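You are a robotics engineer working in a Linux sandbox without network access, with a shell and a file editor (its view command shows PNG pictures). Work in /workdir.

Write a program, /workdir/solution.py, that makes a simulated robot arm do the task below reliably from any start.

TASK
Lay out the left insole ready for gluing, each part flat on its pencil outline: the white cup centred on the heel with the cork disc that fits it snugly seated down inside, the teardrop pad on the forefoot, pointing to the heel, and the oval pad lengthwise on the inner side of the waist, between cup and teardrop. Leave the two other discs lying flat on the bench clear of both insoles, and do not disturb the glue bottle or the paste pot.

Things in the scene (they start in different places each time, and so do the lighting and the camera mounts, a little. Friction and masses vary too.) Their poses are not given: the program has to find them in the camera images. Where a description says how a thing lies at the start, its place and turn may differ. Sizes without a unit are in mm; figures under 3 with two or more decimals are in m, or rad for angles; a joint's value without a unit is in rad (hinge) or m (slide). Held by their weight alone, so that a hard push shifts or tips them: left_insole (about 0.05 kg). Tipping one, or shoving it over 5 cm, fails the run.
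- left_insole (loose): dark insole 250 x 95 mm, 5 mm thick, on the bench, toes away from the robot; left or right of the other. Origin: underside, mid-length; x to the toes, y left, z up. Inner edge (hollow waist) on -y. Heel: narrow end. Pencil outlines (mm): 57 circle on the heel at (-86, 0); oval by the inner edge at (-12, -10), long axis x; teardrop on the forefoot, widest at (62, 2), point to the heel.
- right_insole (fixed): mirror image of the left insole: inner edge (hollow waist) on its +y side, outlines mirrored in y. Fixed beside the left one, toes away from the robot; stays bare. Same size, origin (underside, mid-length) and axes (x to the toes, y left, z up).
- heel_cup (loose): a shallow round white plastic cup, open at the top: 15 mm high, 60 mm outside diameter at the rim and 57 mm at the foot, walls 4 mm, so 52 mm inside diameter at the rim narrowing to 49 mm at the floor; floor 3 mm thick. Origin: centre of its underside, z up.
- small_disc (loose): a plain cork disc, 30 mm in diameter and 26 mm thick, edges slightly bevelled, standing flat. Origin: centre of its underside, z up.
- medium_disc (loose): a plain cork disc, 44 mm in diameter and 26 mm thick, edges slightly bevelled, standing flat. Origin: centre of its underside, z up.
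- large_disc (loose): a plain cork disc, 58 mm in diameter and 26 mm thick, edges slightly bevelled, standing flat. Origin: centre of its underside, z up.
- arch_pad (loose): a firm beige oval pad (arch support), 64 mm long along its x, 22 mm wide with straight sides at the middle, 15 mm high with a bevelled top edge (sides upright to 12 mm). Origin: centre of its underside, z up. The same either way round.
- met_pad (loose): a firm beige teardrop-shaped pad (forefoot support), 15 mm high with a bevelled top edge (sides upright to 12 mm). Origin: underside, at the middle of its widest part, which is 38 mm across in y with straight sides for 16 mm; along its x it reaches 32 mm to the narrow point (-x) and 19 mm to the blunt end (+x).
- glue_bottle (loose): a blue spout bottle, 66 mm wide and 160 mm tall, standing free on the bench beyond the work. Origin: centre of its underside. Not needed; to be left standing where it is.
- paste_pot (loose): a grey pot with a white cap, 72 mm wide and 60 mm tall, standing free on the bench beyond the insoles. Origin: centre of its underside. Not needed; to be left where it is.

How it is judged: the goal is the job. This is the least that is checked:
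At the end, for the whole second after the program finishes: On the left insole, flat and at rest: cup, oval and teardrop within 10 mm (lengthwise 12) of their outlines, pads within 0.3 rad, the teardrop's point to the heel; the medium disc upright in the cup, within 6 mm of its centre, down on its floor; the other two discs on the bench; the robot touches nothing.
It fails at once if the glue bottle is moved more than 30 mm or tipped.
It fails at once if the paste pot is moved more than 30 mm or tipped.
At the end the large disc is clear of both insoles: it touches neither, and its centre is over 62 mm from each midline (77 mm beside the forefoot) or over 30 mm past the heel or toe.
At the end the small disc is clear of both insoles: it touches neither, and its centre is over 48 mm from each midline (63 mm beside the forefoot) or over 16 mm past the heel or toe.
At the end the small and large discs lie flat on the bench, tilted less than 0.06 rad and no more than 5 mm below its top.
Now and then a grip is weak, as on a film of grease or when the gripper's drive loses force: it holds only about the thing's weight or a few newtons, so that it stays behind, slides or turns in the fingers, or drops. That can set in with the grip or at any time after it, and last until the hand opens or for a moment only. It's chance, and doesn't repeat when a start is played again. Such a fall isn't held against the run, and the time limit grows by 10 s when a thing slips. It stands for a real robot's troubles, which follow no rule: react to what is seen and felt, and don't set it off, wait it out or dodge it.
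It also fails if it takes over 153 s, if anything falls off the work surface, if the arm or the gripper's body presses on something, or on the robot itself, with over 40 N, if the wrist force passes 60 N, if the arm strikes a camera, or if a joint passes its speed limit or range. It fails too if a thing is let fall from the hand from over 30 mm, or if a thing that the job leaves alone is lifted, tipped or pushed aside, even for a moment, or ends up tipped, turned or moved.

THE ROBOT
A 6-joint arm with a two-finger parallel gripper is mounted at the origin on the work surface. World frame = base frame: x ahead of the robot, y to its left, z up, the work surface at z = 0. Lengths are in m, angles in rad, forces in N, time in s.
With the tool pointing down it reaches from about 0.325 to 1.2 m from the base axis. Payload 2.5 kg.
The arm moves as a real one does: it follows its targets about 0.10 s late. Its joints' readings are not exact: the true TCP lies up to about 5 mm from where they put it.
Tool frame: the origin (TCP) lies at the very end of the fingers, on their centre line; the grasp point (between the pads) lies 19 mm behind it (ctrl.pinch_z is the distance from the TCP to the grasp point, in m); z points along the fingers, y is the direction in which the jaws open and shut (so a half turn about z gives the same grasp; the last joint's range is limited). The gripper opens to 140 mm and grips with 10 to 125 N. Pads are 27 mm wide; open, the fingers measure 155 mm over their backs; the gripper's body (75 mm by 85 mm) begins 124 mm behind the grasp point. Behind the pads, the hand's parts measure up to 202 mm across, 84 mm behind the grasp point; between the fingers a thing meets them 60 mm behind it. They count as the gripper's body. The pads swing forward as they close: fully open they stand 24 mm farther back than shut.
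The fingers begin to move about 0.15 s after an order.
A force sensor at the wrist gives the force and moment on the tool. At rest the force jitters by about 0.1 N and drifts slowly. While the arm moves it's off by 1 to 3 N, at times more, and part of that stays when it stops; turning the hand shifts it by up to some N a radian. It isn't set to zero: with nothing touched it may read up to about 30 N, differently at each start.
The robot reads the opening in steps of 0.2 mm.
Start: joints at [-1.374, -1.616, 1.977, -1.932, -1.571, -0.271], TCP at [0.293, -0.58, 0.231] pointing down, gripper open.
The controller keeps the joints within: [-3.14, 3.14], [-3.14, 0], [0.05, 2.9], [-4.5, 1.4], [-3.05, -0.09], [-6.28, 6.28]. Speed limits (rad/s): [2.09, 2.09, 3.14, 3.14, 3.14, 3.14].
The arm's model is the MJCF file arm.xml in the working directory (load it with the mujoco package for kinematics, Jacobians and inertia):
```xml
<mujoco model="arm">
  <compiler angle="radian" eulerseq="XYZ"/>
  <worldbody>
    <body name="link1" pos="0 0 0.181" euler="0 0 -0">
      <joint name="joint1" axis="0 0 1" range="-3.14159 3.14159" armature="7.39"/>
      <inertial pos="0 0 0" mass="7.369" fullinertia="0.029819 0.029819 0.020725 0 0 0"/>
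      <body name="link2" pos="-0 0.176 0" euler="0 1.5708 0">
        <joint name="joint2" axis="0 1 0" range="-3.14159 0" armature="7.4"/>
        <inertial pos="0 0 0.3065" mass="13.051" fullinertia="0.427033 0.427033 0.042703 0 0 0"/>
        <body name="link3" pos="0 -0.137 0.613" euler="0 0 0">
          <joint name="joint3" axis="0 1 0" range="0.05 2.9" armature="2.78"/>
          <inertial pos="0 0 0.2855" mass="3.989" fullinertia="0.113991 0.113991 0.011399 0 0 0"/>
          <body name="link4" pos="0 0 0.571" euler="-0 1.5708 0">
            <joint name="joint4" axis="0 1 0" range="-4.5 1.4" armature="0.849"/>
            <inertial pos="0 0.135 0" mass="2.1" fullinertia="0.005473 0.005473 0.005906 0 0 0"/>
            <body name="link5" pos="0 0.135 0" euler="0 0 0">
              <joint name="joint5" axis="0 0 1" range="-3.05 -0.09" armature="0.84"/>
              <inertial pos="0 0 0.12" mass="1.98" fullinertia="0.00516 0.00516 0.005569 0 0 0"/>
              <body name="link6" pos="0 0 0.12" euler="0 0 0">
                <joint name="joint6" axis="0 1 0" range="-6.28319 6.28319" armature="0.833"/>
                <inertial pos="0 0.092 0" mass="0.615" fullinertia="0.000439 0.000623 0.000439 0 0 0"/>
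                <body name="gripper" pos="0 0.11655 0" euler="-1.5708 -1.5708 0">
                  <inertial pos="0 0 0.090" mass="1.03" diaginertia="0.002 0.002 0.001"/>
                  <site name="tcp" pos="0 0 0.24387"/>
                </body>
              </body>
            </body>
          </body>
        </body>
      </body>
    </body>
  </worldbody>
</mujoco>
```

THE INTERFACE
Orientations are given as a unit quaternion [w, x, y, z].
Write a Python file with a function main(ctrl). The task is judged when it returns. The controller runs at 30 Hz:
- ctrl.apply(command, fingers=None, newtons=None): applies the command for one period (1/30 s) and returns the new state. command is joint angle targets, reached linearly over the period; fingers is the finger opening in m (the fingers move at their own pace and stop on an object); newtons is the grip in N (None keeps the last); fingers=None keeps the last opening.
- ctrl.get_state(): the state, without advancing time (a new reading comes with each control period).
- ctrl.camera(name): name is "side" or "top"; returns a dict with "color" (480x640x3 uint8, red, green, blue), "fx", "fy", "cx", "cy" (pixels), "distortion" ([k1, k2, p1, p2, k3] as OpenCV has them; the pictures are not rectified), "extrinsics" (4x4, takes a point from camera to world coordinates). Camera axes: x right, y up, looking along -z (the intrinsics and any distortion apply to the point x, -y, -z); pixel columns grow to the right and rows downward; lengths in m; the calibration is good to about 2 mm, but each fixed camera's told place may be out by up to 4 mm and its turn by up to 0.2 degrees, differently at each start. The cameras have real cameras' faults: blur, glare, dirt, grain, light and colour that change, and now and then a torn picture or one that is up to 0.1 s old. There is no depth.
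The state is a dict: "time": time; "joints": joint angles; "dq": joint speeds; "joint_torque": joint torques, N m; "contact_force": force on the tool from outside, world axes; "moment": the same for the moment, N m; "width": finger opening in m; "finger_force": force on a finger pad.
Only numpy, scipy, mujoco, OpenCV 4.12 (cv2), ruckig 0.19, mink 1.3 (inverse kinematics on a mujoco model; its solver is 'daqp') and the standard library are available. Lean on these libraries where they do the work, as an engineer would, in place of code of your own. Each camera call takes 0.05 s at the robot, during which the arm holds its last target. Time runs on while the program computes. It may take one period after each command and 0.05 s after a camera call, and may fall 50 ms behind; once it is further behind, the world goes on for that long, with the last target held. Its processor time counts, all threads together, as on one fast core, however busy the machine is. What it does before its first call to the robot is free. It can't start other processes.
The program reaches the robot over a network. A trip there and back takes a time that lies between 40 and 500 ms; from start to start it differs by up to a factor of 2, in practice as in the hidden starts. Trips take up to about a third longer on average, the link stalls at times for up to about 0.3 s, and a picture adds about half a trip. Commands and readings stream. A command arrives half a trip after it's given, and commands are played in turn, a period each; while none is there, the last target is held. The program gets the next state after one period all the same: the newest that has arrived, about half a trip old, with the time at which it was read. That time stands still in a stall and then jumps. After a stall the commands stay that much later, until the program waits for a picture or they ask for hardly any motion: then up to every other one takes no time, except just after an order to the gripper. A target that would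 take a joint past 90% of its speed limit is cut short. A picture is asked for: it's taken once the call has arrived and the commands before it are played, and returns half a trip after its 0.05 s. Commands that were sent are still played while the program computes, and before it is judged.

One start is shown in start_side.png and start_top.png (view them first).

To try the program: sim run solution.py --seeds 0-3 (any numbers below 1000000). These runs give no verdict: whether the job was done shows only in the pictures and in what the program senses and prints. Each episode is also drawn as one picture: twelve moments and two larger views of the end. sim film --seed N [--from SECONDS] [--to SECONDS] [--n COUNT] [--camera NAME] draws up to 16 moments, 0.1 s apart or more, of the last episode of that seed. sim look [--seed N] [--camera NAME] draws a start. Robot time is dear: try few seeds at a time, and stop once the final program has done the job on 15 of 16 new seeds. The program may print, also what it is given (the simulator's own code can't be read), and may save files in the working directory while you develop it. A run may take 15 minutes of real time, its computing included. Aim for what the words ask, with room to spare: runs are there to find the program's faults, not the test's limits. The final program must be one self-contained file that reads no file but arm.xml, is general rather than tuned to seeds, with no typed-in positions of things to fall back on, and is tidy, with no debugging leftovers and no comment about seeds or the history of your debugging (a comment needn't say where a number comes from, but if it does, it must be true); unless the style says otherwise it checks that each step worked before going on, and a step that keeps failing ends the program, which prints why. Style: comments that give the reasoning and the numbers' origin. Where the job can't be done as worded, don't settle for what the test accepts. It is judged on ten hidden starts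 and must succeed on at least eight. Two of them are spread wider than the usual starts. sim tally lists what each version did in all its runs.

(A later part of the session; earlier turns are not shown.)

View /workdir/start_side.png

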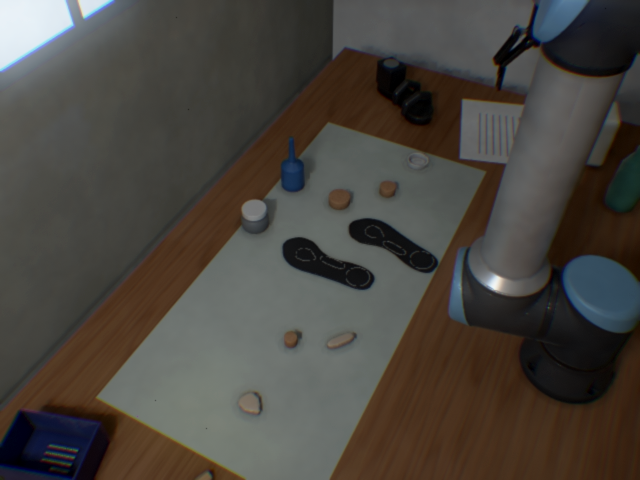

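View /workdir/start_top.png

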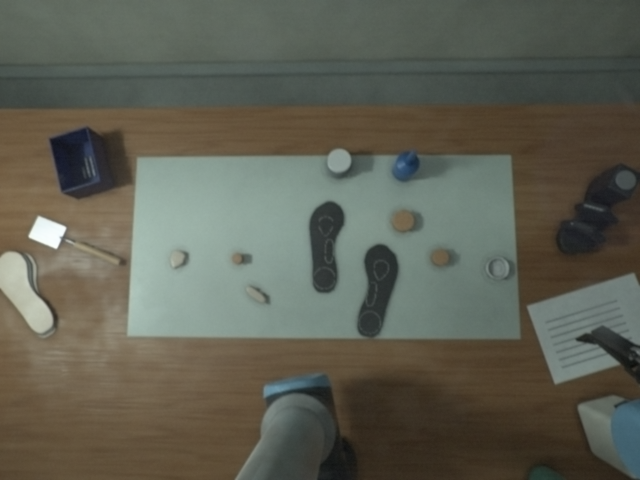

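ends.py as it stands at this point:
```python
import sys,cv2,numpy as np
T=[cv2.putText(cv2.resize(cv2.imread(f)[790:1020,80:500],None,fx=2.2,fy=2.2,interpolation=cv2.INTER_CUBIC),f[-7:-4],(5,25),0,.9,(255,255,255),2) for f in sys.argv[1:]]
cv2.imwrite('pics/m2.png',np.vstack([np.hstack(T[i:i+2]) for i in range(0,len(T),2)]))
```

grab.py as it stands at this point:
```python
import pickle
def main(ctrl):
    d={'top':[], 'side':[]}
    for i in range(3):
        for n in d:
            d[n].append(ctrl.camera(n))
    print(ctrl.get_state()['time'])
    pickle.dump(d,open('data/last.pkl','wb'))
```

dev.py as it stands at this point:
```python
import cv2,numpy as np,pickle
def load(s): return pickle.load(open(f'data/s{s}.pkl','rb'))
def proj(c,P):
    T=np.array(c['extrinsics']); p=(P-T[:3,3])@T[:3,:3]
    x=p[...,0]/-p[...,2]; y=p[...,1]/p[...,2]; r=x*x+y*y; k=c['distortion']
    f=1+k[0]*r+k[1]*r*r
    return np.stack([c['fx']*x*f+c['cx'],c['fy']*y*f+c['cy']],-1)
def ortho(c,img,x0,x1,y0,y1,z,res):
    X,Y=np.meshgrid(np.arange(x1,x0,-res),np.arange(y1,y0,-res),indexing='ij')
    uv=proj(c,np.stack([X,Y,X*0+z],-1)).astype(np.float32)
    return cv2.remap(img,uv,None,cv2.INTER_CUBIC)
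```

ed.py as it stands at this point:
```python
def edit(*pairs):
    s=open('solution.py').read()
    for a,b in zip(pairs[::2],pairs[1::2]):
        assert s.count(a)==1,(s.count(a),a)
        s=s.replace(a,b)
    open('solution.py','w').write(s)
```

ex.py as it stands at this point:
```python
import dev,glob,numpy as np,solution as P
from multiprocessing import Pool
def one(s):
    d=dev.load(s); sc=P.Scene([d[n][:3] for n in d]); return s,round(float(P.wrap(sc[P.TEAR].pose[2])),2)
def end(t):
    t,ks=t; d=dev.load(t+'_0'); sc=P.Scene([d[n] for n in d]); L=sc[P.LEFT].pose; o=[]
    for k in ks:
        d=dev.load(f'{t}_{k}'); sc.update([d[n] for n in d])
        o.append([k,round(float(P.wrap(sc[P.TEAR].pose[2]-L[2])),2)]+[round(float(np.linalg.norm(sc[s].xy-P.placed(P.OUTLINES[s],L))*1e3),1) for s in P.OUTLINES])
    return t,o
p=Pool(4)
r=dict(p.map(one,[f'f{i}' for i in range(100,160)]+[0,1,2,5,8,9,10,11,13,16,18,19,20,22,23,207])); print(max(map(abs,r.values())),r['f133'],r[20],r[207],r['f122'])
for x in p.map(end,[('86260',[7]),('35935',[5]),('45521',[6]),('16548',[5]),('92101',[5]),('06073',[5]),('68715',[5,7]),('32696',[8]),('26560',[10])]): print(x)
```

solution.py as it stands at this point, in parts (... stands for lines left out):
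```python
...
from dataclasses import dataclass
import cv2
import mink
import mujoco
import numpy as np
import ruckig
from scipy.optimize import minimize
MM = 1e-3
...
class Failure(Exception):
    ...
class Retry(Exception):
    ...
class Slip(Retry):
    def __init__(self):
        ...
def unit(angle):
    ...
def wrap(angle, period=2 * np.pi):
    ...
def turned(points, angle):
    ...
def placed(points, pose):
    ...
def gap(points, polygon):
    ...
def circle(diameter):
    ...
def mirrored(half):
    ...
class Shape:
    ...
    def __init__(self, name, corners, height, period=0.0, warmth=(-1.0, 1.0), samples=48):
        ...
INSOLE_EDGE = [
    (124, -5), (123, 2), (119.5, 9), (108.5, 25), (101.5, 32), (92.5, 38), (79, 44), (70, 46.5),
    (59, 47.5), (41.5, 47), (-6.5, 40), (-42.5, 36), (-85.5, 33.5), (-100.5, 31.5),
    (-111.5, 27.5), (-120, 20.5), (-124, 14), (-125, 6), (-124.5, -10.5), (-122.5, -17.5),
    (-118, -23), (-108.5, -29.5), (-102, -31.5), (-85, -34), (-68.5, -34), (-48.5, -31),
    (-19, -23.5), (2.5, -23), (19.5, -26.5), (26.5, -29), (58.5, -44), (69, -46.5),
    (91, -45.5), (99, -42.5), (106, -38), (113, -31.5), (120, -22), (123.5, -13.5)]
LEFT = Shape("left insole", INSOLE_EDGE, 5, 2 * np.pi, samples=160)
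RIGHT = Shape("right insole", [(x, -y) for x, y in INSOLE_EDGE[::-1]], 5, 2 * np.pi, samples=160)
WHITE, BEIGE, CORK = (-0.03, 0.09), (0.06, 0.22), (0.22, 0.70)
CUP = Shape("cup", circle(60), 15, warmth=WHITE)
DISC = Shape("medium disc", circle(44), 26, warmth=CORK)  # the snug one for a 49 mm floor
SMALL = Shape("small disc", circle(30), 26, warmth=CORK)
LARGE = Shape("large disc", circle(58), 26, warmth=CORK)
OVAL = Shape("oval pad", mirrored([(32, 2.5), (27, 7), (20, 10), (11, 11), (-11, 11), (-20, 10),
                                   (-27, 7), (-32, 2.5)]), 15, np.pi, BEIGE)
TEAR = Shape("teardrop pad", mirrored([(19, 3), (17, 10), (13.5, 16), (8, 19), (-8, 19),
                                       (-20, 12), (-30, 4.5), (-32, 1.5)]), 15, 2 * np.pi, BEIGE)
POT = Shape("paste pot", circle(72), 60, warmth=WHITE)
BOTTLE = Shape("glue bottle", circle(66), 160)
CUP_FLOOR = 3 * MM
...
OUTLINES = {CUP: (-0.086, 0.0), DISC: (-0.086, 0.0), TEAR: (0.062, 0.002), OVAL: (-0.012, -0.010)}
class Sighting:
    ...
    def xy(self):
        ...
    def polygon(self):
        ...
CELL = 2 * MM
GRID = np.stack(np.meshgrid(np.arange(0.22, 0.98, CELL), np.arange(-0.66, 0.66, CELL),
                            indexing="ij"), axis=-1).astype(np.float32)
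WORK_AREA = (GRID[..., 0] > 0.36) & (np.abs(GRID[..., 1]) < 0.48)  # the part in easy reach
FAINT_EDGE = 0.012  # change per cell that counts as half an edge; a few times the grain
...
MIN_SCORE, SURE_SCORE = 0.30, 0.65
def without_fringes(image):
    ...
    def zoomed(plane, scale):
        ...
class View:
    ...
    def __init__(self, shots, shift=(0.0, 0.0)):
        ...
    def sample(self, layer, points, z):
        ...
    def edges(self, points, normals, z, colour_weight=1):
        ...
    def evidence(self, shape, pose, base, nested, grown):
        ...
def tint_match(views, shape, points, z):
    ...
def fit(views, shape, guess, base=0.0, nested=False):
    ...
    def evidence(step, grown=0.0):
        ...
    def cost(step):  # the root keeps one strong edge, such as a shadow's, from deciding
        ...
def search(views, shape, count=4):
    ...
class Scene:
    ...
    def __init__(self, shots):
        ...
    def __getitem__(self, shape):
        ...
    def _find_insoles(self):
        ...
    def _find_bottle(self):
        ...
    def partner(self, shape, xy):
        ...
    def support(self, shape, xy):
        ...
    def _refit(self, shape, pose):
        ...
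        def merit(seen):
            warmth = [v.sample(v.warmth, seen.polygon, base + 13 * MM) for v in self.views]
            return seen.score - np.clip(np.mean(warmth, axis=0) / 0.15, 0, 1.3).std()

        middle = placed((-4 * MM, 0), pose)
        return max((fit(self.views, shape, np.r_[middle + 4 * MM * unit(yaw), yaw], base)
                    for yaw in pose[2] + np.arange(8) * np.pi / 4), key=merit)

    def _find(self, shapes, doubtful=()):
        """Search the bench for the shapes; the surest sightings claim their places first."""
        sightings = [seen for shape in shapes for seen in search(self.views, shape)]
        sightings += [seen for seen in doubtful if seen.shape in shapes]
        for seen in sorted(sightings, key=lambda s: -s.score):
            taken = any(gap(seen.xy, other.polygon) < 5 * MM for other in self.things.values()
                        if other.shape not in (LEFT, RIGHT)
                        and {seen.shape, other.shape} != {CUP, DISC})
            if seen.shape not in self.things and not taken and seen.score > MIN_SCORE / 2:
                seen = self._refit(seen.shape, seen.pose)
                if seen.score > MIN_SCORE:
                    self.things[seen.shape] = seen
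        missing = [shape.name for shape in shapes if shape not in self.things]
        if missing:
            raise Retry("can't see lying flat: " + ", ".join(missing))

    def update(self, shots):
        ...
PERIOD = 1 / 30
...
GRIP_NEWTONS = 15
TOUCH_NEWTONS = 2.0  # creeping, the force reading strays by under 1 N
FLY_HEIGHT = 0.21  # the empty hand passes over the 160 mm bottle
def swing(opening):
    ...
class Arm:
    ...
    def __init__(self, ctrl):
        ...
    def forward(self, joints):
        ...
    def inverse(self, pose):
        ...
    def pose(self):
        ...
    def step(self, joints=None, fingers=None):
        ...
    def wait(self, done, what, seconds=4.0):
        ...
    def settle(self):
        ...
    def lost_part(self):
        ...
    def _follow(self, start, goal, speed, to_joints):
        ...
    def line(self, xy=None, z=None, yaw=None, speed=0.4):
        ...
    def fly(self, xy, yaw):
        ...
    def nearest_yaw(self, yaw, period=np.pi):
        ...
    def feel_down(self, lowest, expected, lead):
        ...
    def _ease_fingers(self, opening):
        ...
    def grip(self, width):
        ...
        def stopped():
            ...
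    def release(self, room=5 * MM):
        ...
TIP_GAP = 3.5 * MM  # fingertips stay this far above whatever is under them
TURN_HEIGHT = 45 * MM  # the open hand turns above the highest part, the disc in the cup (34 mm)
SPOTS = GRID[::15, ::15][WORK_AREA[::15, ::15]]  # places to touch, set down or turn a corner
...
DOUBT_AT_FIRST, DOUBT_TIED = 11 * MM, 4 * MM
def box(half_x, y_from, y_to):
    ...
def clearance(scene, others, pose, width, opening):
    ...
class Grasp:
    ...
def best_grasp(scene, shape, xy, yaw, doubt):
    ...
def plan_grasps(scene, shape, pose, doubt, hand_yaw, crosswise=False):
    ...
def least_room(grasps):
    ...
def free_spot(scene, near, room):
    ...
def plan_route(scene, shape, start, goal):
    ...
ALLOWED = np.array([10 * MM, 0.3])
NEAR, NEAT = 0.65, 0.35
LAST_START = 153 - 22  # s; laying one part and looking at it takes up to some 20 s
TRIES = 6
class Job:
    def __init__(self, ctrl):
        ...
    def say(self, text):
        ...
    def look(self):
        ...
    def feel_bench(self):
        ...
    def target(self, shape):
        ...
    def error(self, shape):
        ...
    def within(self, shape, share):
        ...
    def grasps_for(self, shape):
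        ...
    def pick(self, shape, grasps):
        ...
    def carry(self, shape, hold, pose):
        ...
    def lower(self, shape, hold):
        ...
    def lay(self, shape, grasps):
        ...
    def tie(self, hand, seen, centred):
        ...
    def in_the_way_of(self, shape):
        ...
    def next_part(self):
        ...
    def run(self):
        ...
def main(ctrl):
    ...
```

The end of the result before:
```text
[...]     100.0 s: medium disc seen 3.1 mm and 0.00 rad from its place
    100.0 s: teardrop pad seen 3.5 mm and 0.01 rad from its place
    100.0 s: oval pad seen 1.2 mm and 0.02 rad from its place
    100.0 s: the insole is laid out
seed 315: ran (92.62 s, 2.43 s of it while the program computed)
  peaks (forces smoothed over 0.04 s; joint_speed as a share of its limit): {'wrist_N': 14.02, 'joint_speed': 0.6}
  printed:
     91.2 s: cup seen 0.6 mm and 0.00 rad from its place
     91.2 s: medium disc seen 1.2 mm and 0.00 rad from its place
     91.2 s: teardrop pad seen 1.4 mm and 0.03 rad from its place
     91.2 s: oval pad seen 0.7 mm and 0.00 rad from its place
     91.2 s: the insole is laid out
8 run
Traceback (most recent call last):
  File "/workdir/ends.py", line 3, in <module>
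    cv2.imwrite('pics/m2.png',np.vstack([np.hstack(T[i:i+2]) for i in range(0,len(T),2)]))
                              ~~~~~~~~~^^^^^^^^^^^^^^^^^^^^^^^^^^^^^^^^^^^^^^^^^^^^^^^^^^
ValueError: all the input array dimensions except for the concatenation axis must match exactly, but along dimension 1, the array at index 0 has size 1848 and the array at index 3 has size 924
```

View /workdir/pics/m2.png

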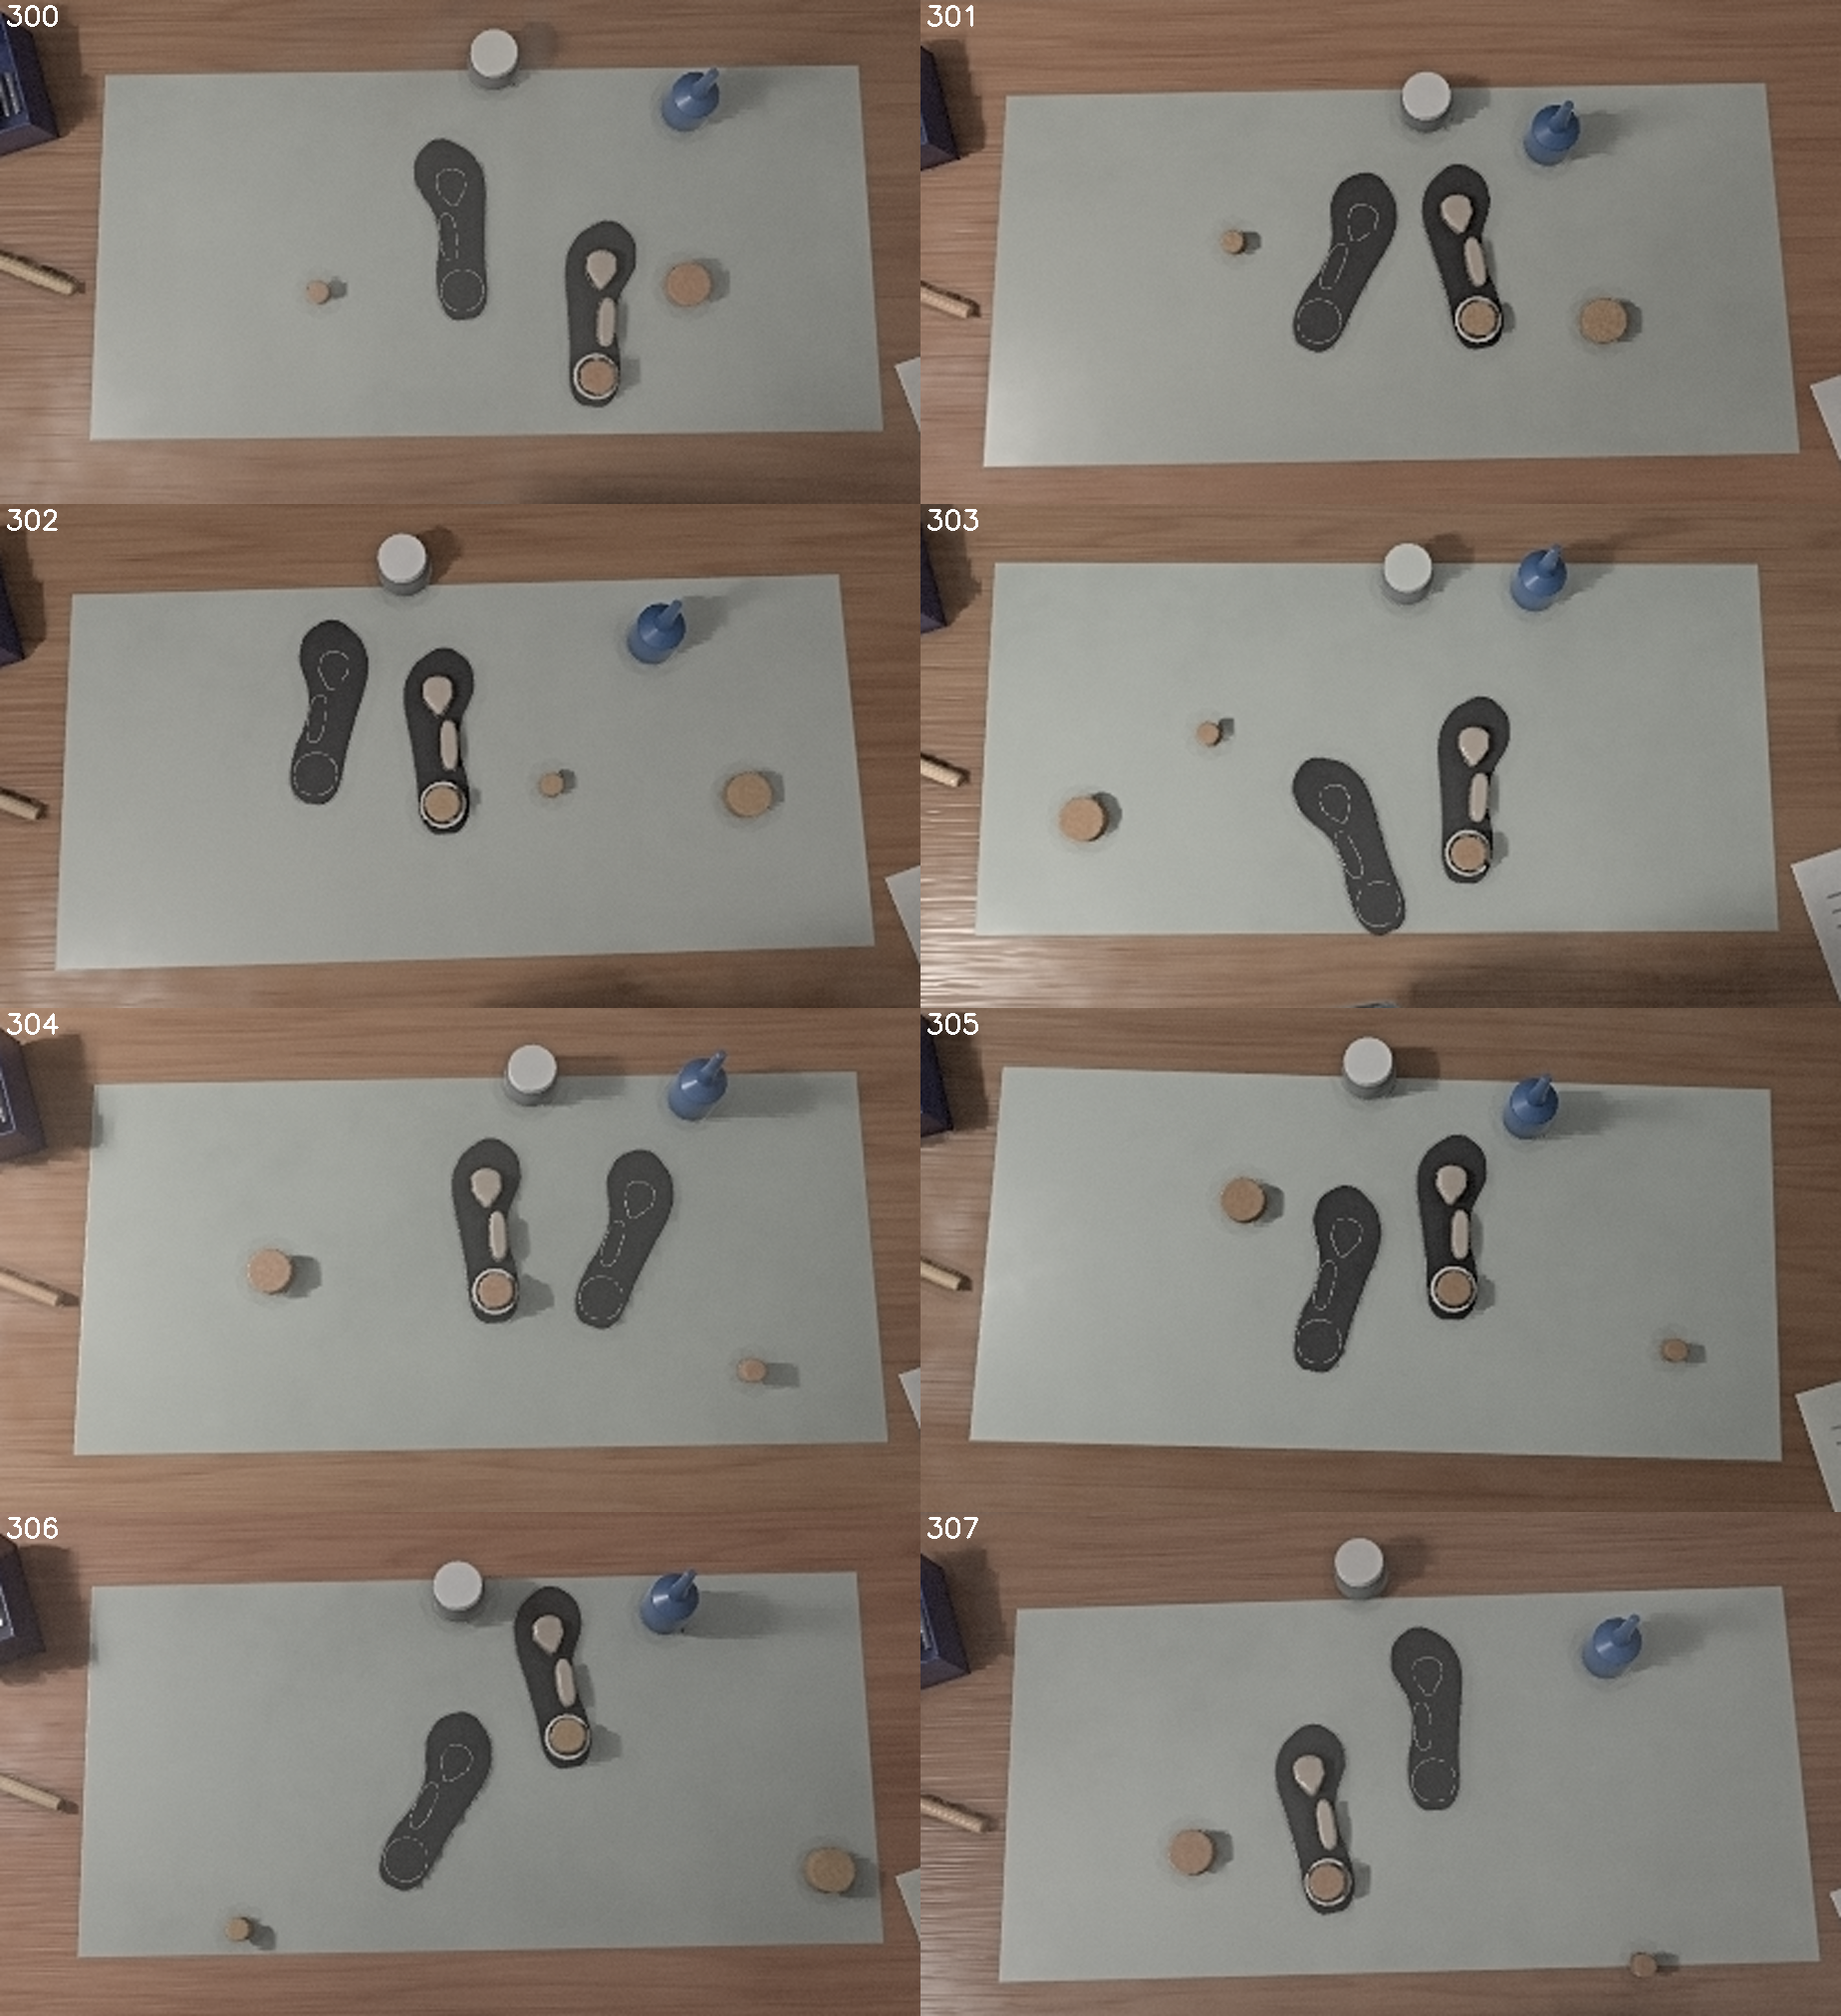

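```bash
cd /workdir; python ends.py pics/film_*_30[89].png pics/film_*_31[0-5].png pics/film_*_315.png; sim run grab.py --seeds 312 >/dev/null; mv data/last.pkl data/s312.pkl; python tv.py 312; python - <<'E'
import dev,solution as P,numpy as np,cv2
d=dev.load(312); sc=P.Scene.__new__(P.Scene)
try: sc.__init__([d['top'],d['side']])
except P.Retry: pass
for V in (sc.views,sc.views[:1],sc.views[1:]):
    print([(np.round(x.xy,4).tolist(),round(float(x.score),2),round(float(P.fit(V,P.CUP,x.pose,0,True).score),2),[round(float(v.sample(v.warmth,P.placed(P.CUP.points*.6,x.pose),.015).mean()),2) for v in V]) for x in P.search(V,P.CUP)])
cv2.imwrite('pics/m.png',np.hstack([d[n][0]['color'] for n in d])[...,::-1])
E
```

View /workdir/pics/m2.png

View /workdir/pics/m.png

```text
FAIL 312 can't see lying flat: cup
312 3.9s sh[-5.7 -0.2] L 0.91/0.51 |pas 0.70/0.32 w0.05 d3|cup 0.11/0.06 w0.03 d4|lar 0.80/0.49 w0.34 d5|med 0.80/0.56 w0.32 d4|sma 0.78/0.59 w0.24 d4|tea 0.84/0.59 w0.14 d3|ova 0.85/0.42 w0.15 d1
[([0.7799, 0.1358], 0.11, 0.11, [0.04, 0.02]), ([0.7877, 0.1086], 0.06, 0.06, [0.02, 0.05]), ([0.5197, 0.287], 0.01, 0.01, [0.03, 0.04]), ([0.4969, 0.272], -0.03, -0.03, [0.03, 0.04])]
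[([0.508, 0.2815], 0.35, 0.35, [0.04]), ([0.7796, 0.1356], 0.26, 0.27, [0.04]), ([0.3613, 0.2984], 0.08, 0.09, [0.05]), ([0.5199, 0.2503], 0.04, 0.03, [0.01])]
[([0.5079, 0.2814], 0.68, 0.69, [0.05]), ([0.7951, 0.0984], 0.33, 0.33, [0.05]), ([0.4991, 0.296], 0.17, 0.17, [0.05]), ([0.7881, 0.1282], 0.06, 0.08, [0.05])]
```

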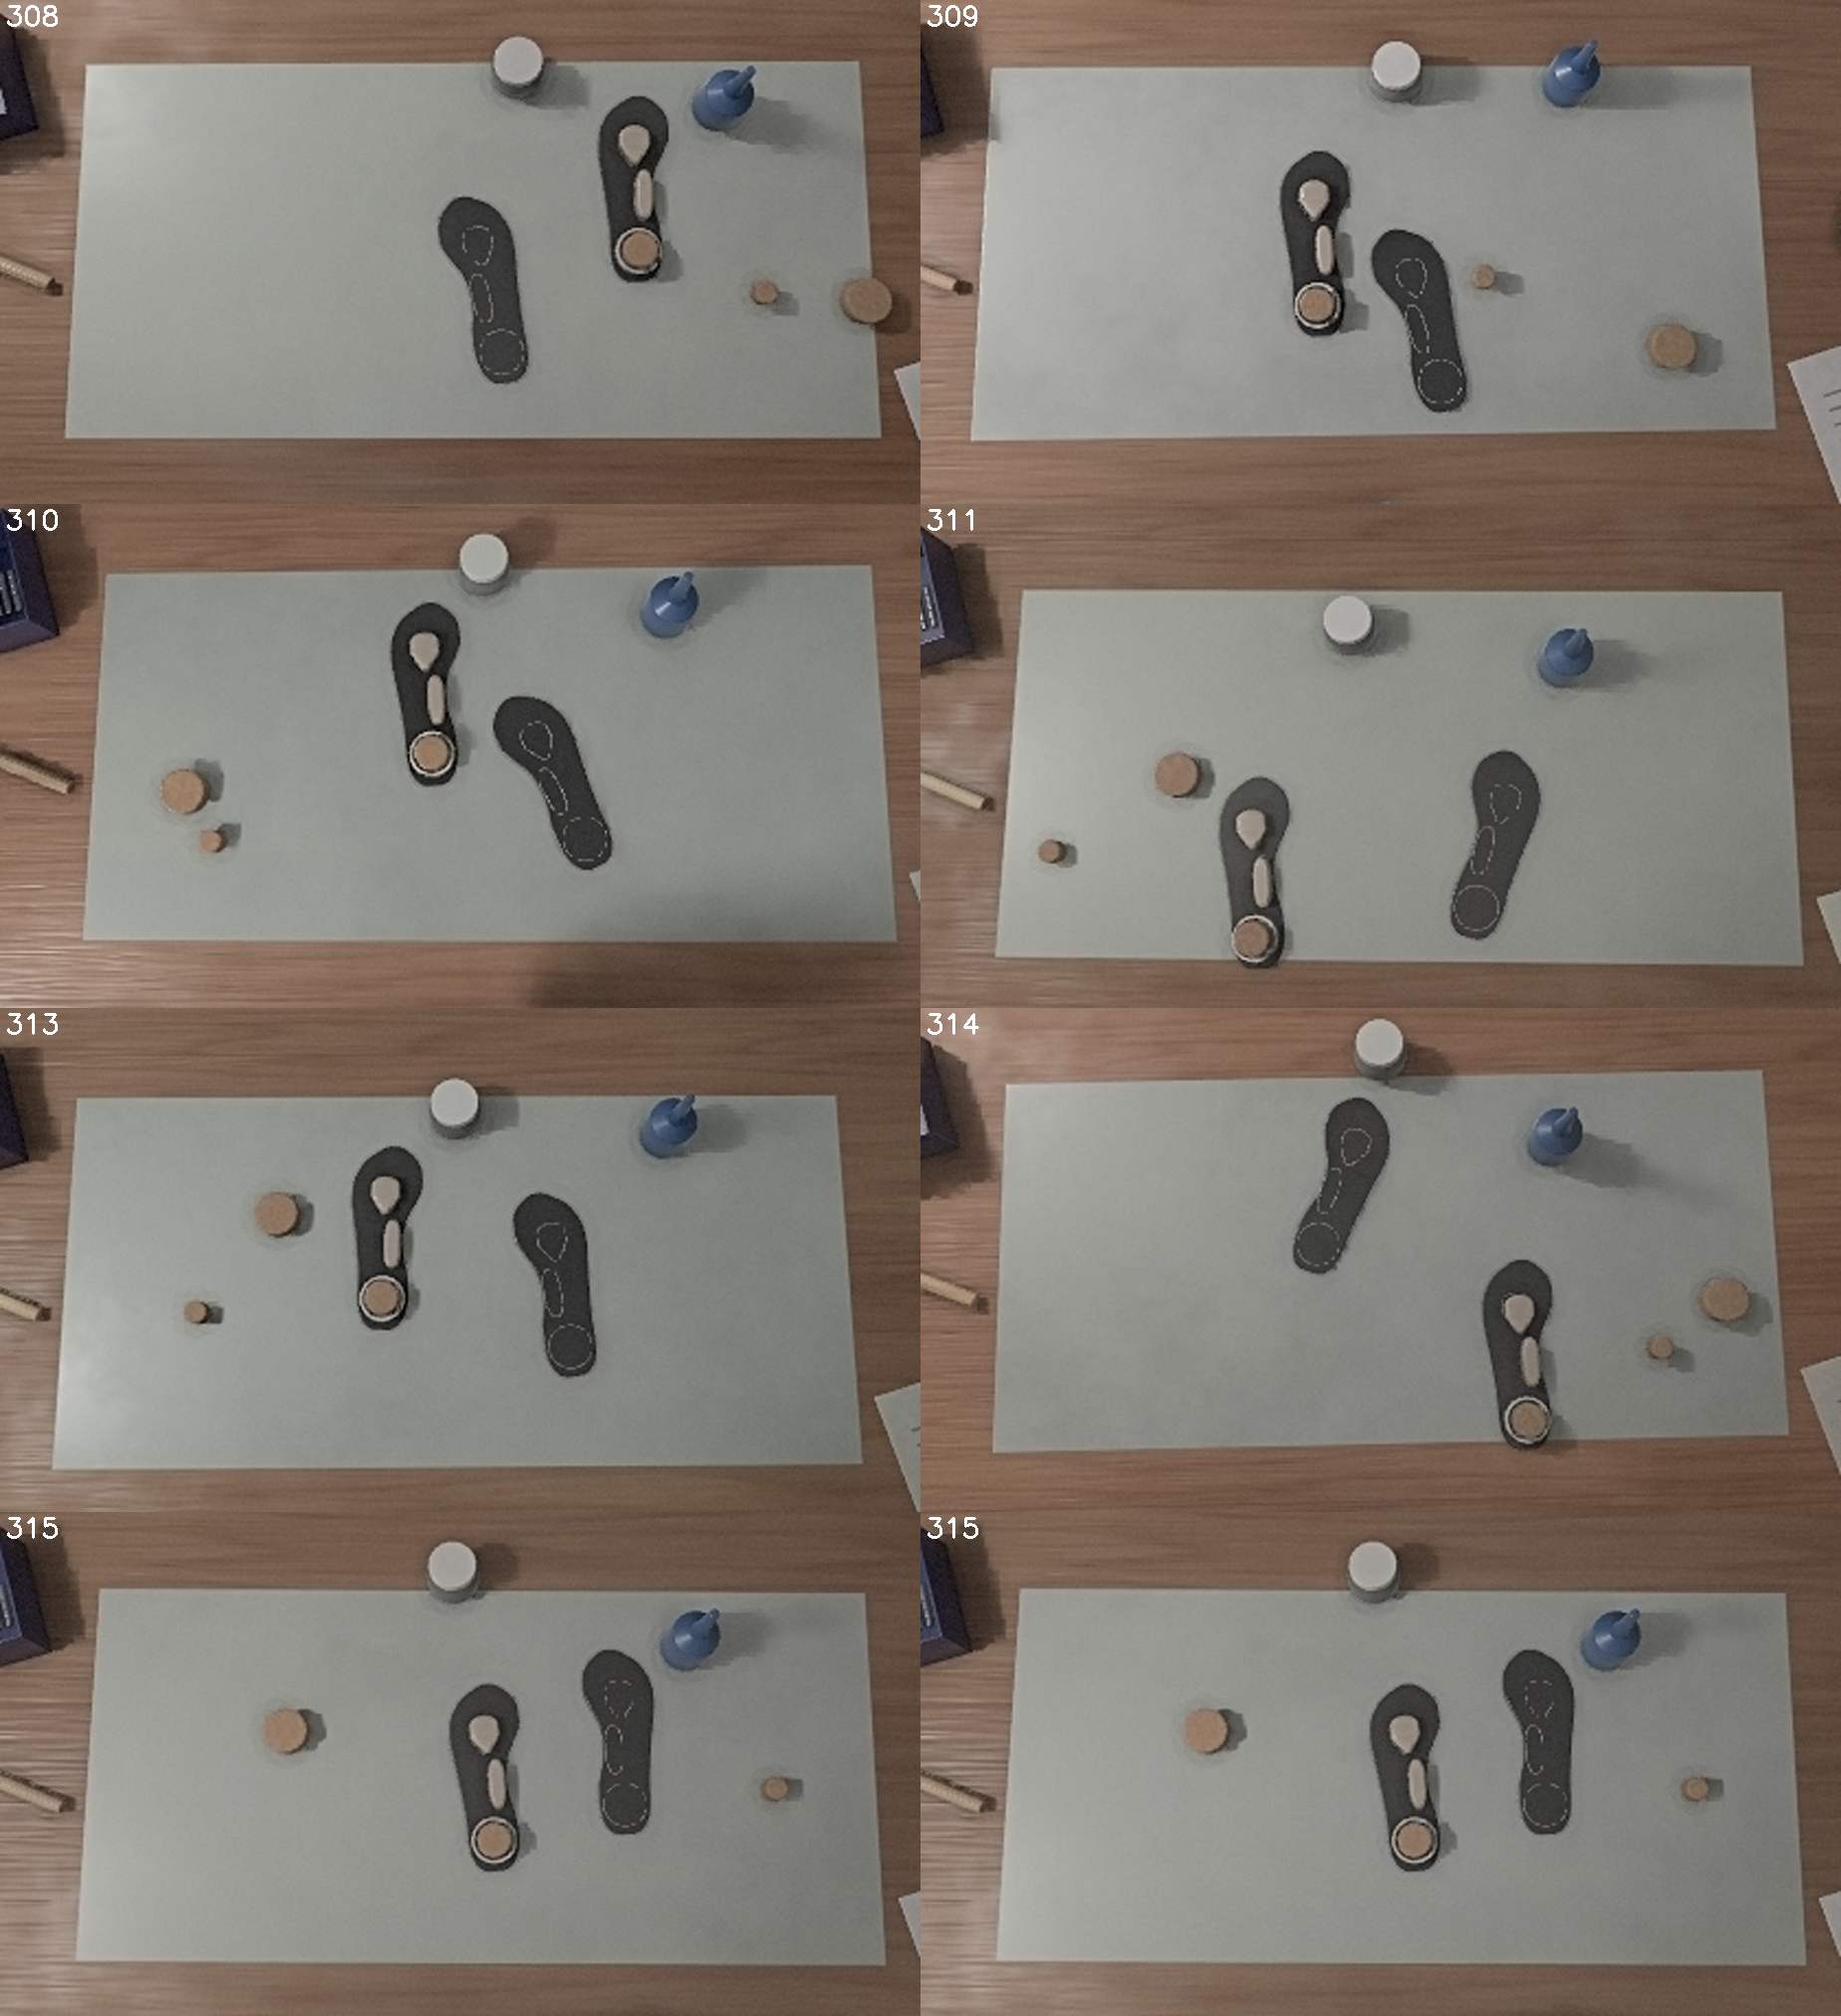

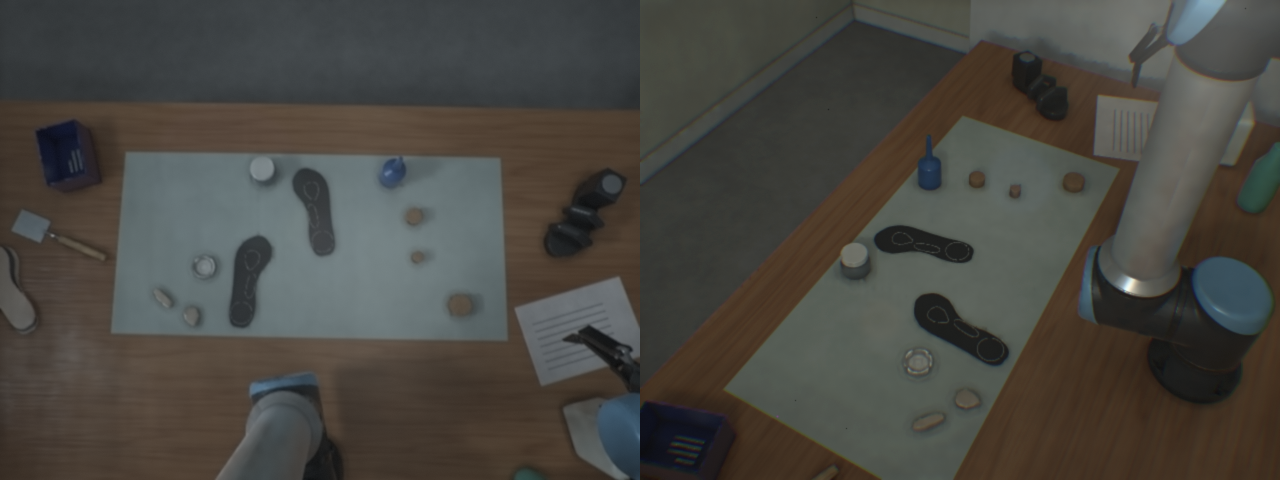

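```bash
cd /workdir; cp solution.py data/tested16.py; python - <<'E'
from ed import edit
s=open('solution.py').read()
def between(a,b): return s[s.index(a):s.index(b)]
edit(between("    def _find(self","        for seen in sorted(sightings"),
'''    def _assign(self, sightings):
        """Let the surest sightings claim their places first."""
''',
'''        missing = [shape.name for''','''
    def _find(self, shapes, doubtful=()):
        """Search the bench for the shapes, letting doubtful sightings of them compete too."""
        self._assign([seen for shape in shapes for seen in search(self.views, shape)]
                     + [seen for seen in doubtful if seen.shape in shapes])
        # One poor view can mislead the joint search. For what is left, each camera suggests
        # places by itself, which both then judge.
        self._assign([self._refit(shape, seen.pose) for shape in shapes if shape not in self.things
                      for view in self.views for seen in search([view], shape)])
        missing = [shape.name for''')
E
diff data/tested16.py solution.py; awk 'length>100' solution.py; python ex.py | head -3; sim run solution.py --seeds 312 --film; python ends.py pics/film_*_312.png; sim tally | tail -12
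```

View /workdir/pics/m2.png

```text
378,381c378,379
<     def _find(self, shapes, doubtful=()):
<         """Search the bench for the shapes; the surest sightings claim their places first."""
<         sightings = [seen for shape in shapes for seen in search(self.views, shape)]
<         sightings += [seen for seen in doubtful if seen.shape in shapes]
---
>     def _assign(self, sightings):
>         """Let the surest sightings claim their places first."""
389a388,396
> 
>     def _find(self, shapes, doubtful=()):
>         """Search the bench for the shapes, letting doubtful sightings of them compete too."""
>         self._assign([seen for shape in shapes for seen in search(self.views, shape)]
>                      + [seen for seen in doubtful if seen.shape in shapes])
>         # One poor view can mislead the joint search. For what is left, each camera suggests
>         # places by itself, which both then judge.
>         self._assign([self._refit(shape, seen.pose) for shape in shapes if shape not in self.things
>                       for view in self.views for seen in search([view], shape)])
1.27 -1.08 -0.61 0.68 -0.38
('86260', [[7, -0.01, 2.5, 3.4, 3.6, 139.5]])
('35935', [[5, 0.01, 0.2, 1.8, 3.1, 1.7]])
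seed 312: ran (128.23 s, 3.42 s of it while the program computed)
  peaks (forces smoothed over 0.04 s; joint_speed as a share of its limit): {'wrist_N': 21.88, 'joint_speed': 0.6}
  printed:
     26.4 s: cup: it touched down +4.4 mm from the expected height
    126.7 s: cup seen 0.2 mm and 0.00 rad from its place
    126.7 s: medium disc seen 1.0 mm and 0.00 rad from its place
    126.7 s: teardrop pad seen 0.5 mm and 0.01 rad from its place
    126.7 s: oval pad seen 0.4 mm and 0.01 rad from its place
    126.7 s: the insole is laid out
seed 312 drawn, picture: /workdir/pics/film_61_312.png
1 run
version 6, dbg.py: 2 runs, on seeds 0-1; peak wrist force 34 N, highest fall 0 mm, largest shift of a thing to be left alone 0 mm
version 7, dbg.py: 4 runs, on seeds 8-11; peak wrist force 26 N, highest fall 0 mm, largest shift of a thing to be left alone 0 mm
version 8, dbg.py: 4 runs, on seeds 8-11; peak wrist force 20 N, highest fall 0 mm, largest shift of a thing to be left alone 0 mm
version 9, dbg2.py: 1 runs, on seeds 2; peak wrist force 27 N, highest fall 3 mm, largest shift of a thing to be left alone 0 mm
version 10, dbg2.py: 1 runs, on seeds 13; peak wrist force 53 N, highest fall 11 mm, largest shift of a thing to be left alone 0 mm
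version 11, dbg2.py: 1 runs, on seeds 18; peak wrist force 13 N, highest fall 17 mm, largest shift of a thing to be left alone 0 mm
version 12, dbg2.py: 1 runs, on seeds 2; peak wrist force 21 N, highest fall 18 mm, largest shift of a thing to be left alone 0 mm
version 13, dbg2.py: 1 runs, on seeds 18; peak wrist force 13 N, highest fall 16 mm, largest shift of a thing to be left alone 0 mm
version 14, solution.py: 8 runs, on seeds 200-207; peak wrist force 25 N, highest fall 0 mm, largest shift of a thing to be left alone 0 mm
version 15, dbg.py: 1 runs, on seeds 203; peak wrist force 17 N, highest fall 0 mm, largest shift of a thing to be left alone 0 mm
version 16, solution.py: 16 runs, on seeds 300-315; peak wrist force 25 N, highest fall 0 mm, largest shift of a thing to be left alone 0 mm
version 17, solution.py as it stands: 1 runs, on seeds 312; peak wrist force 22 N, highest fall 0 mm, largest shift of a thing to be left alone 0 mm
```

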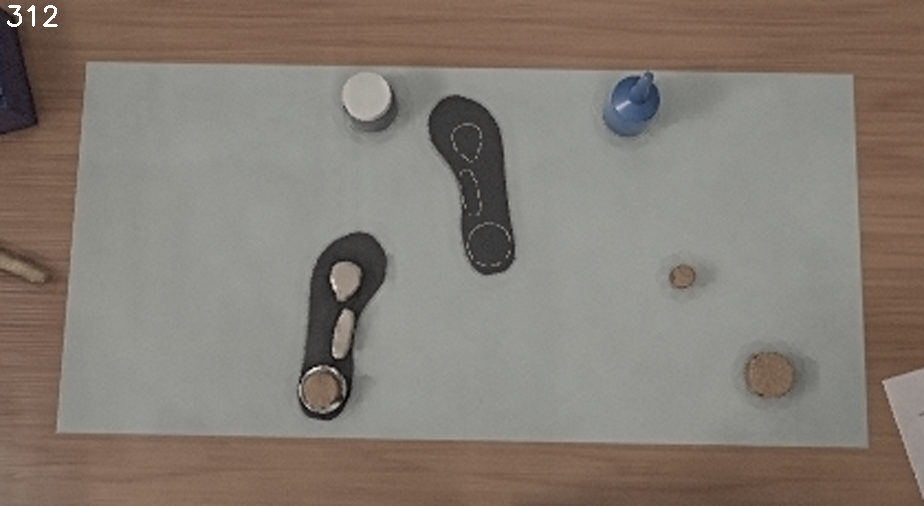

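```bash
cd /workdir; mkdir -p dev_tools; mv dbg.py dbg2.py dev.py drop.txt ed.py ends.py ex.py fake.py grab.py hooks.txt mont.py peaks.py probe.py sole.py tv.py zoom.py data dev_tools/; rm -rf __pycache__; ls; grep -niE "seed|debug|open\(|pickle" solution.py; python -B -c "import solution"
```

```text
arm.xml
dev_tools
pics
solution.py
start_side.png
start_top.png
```

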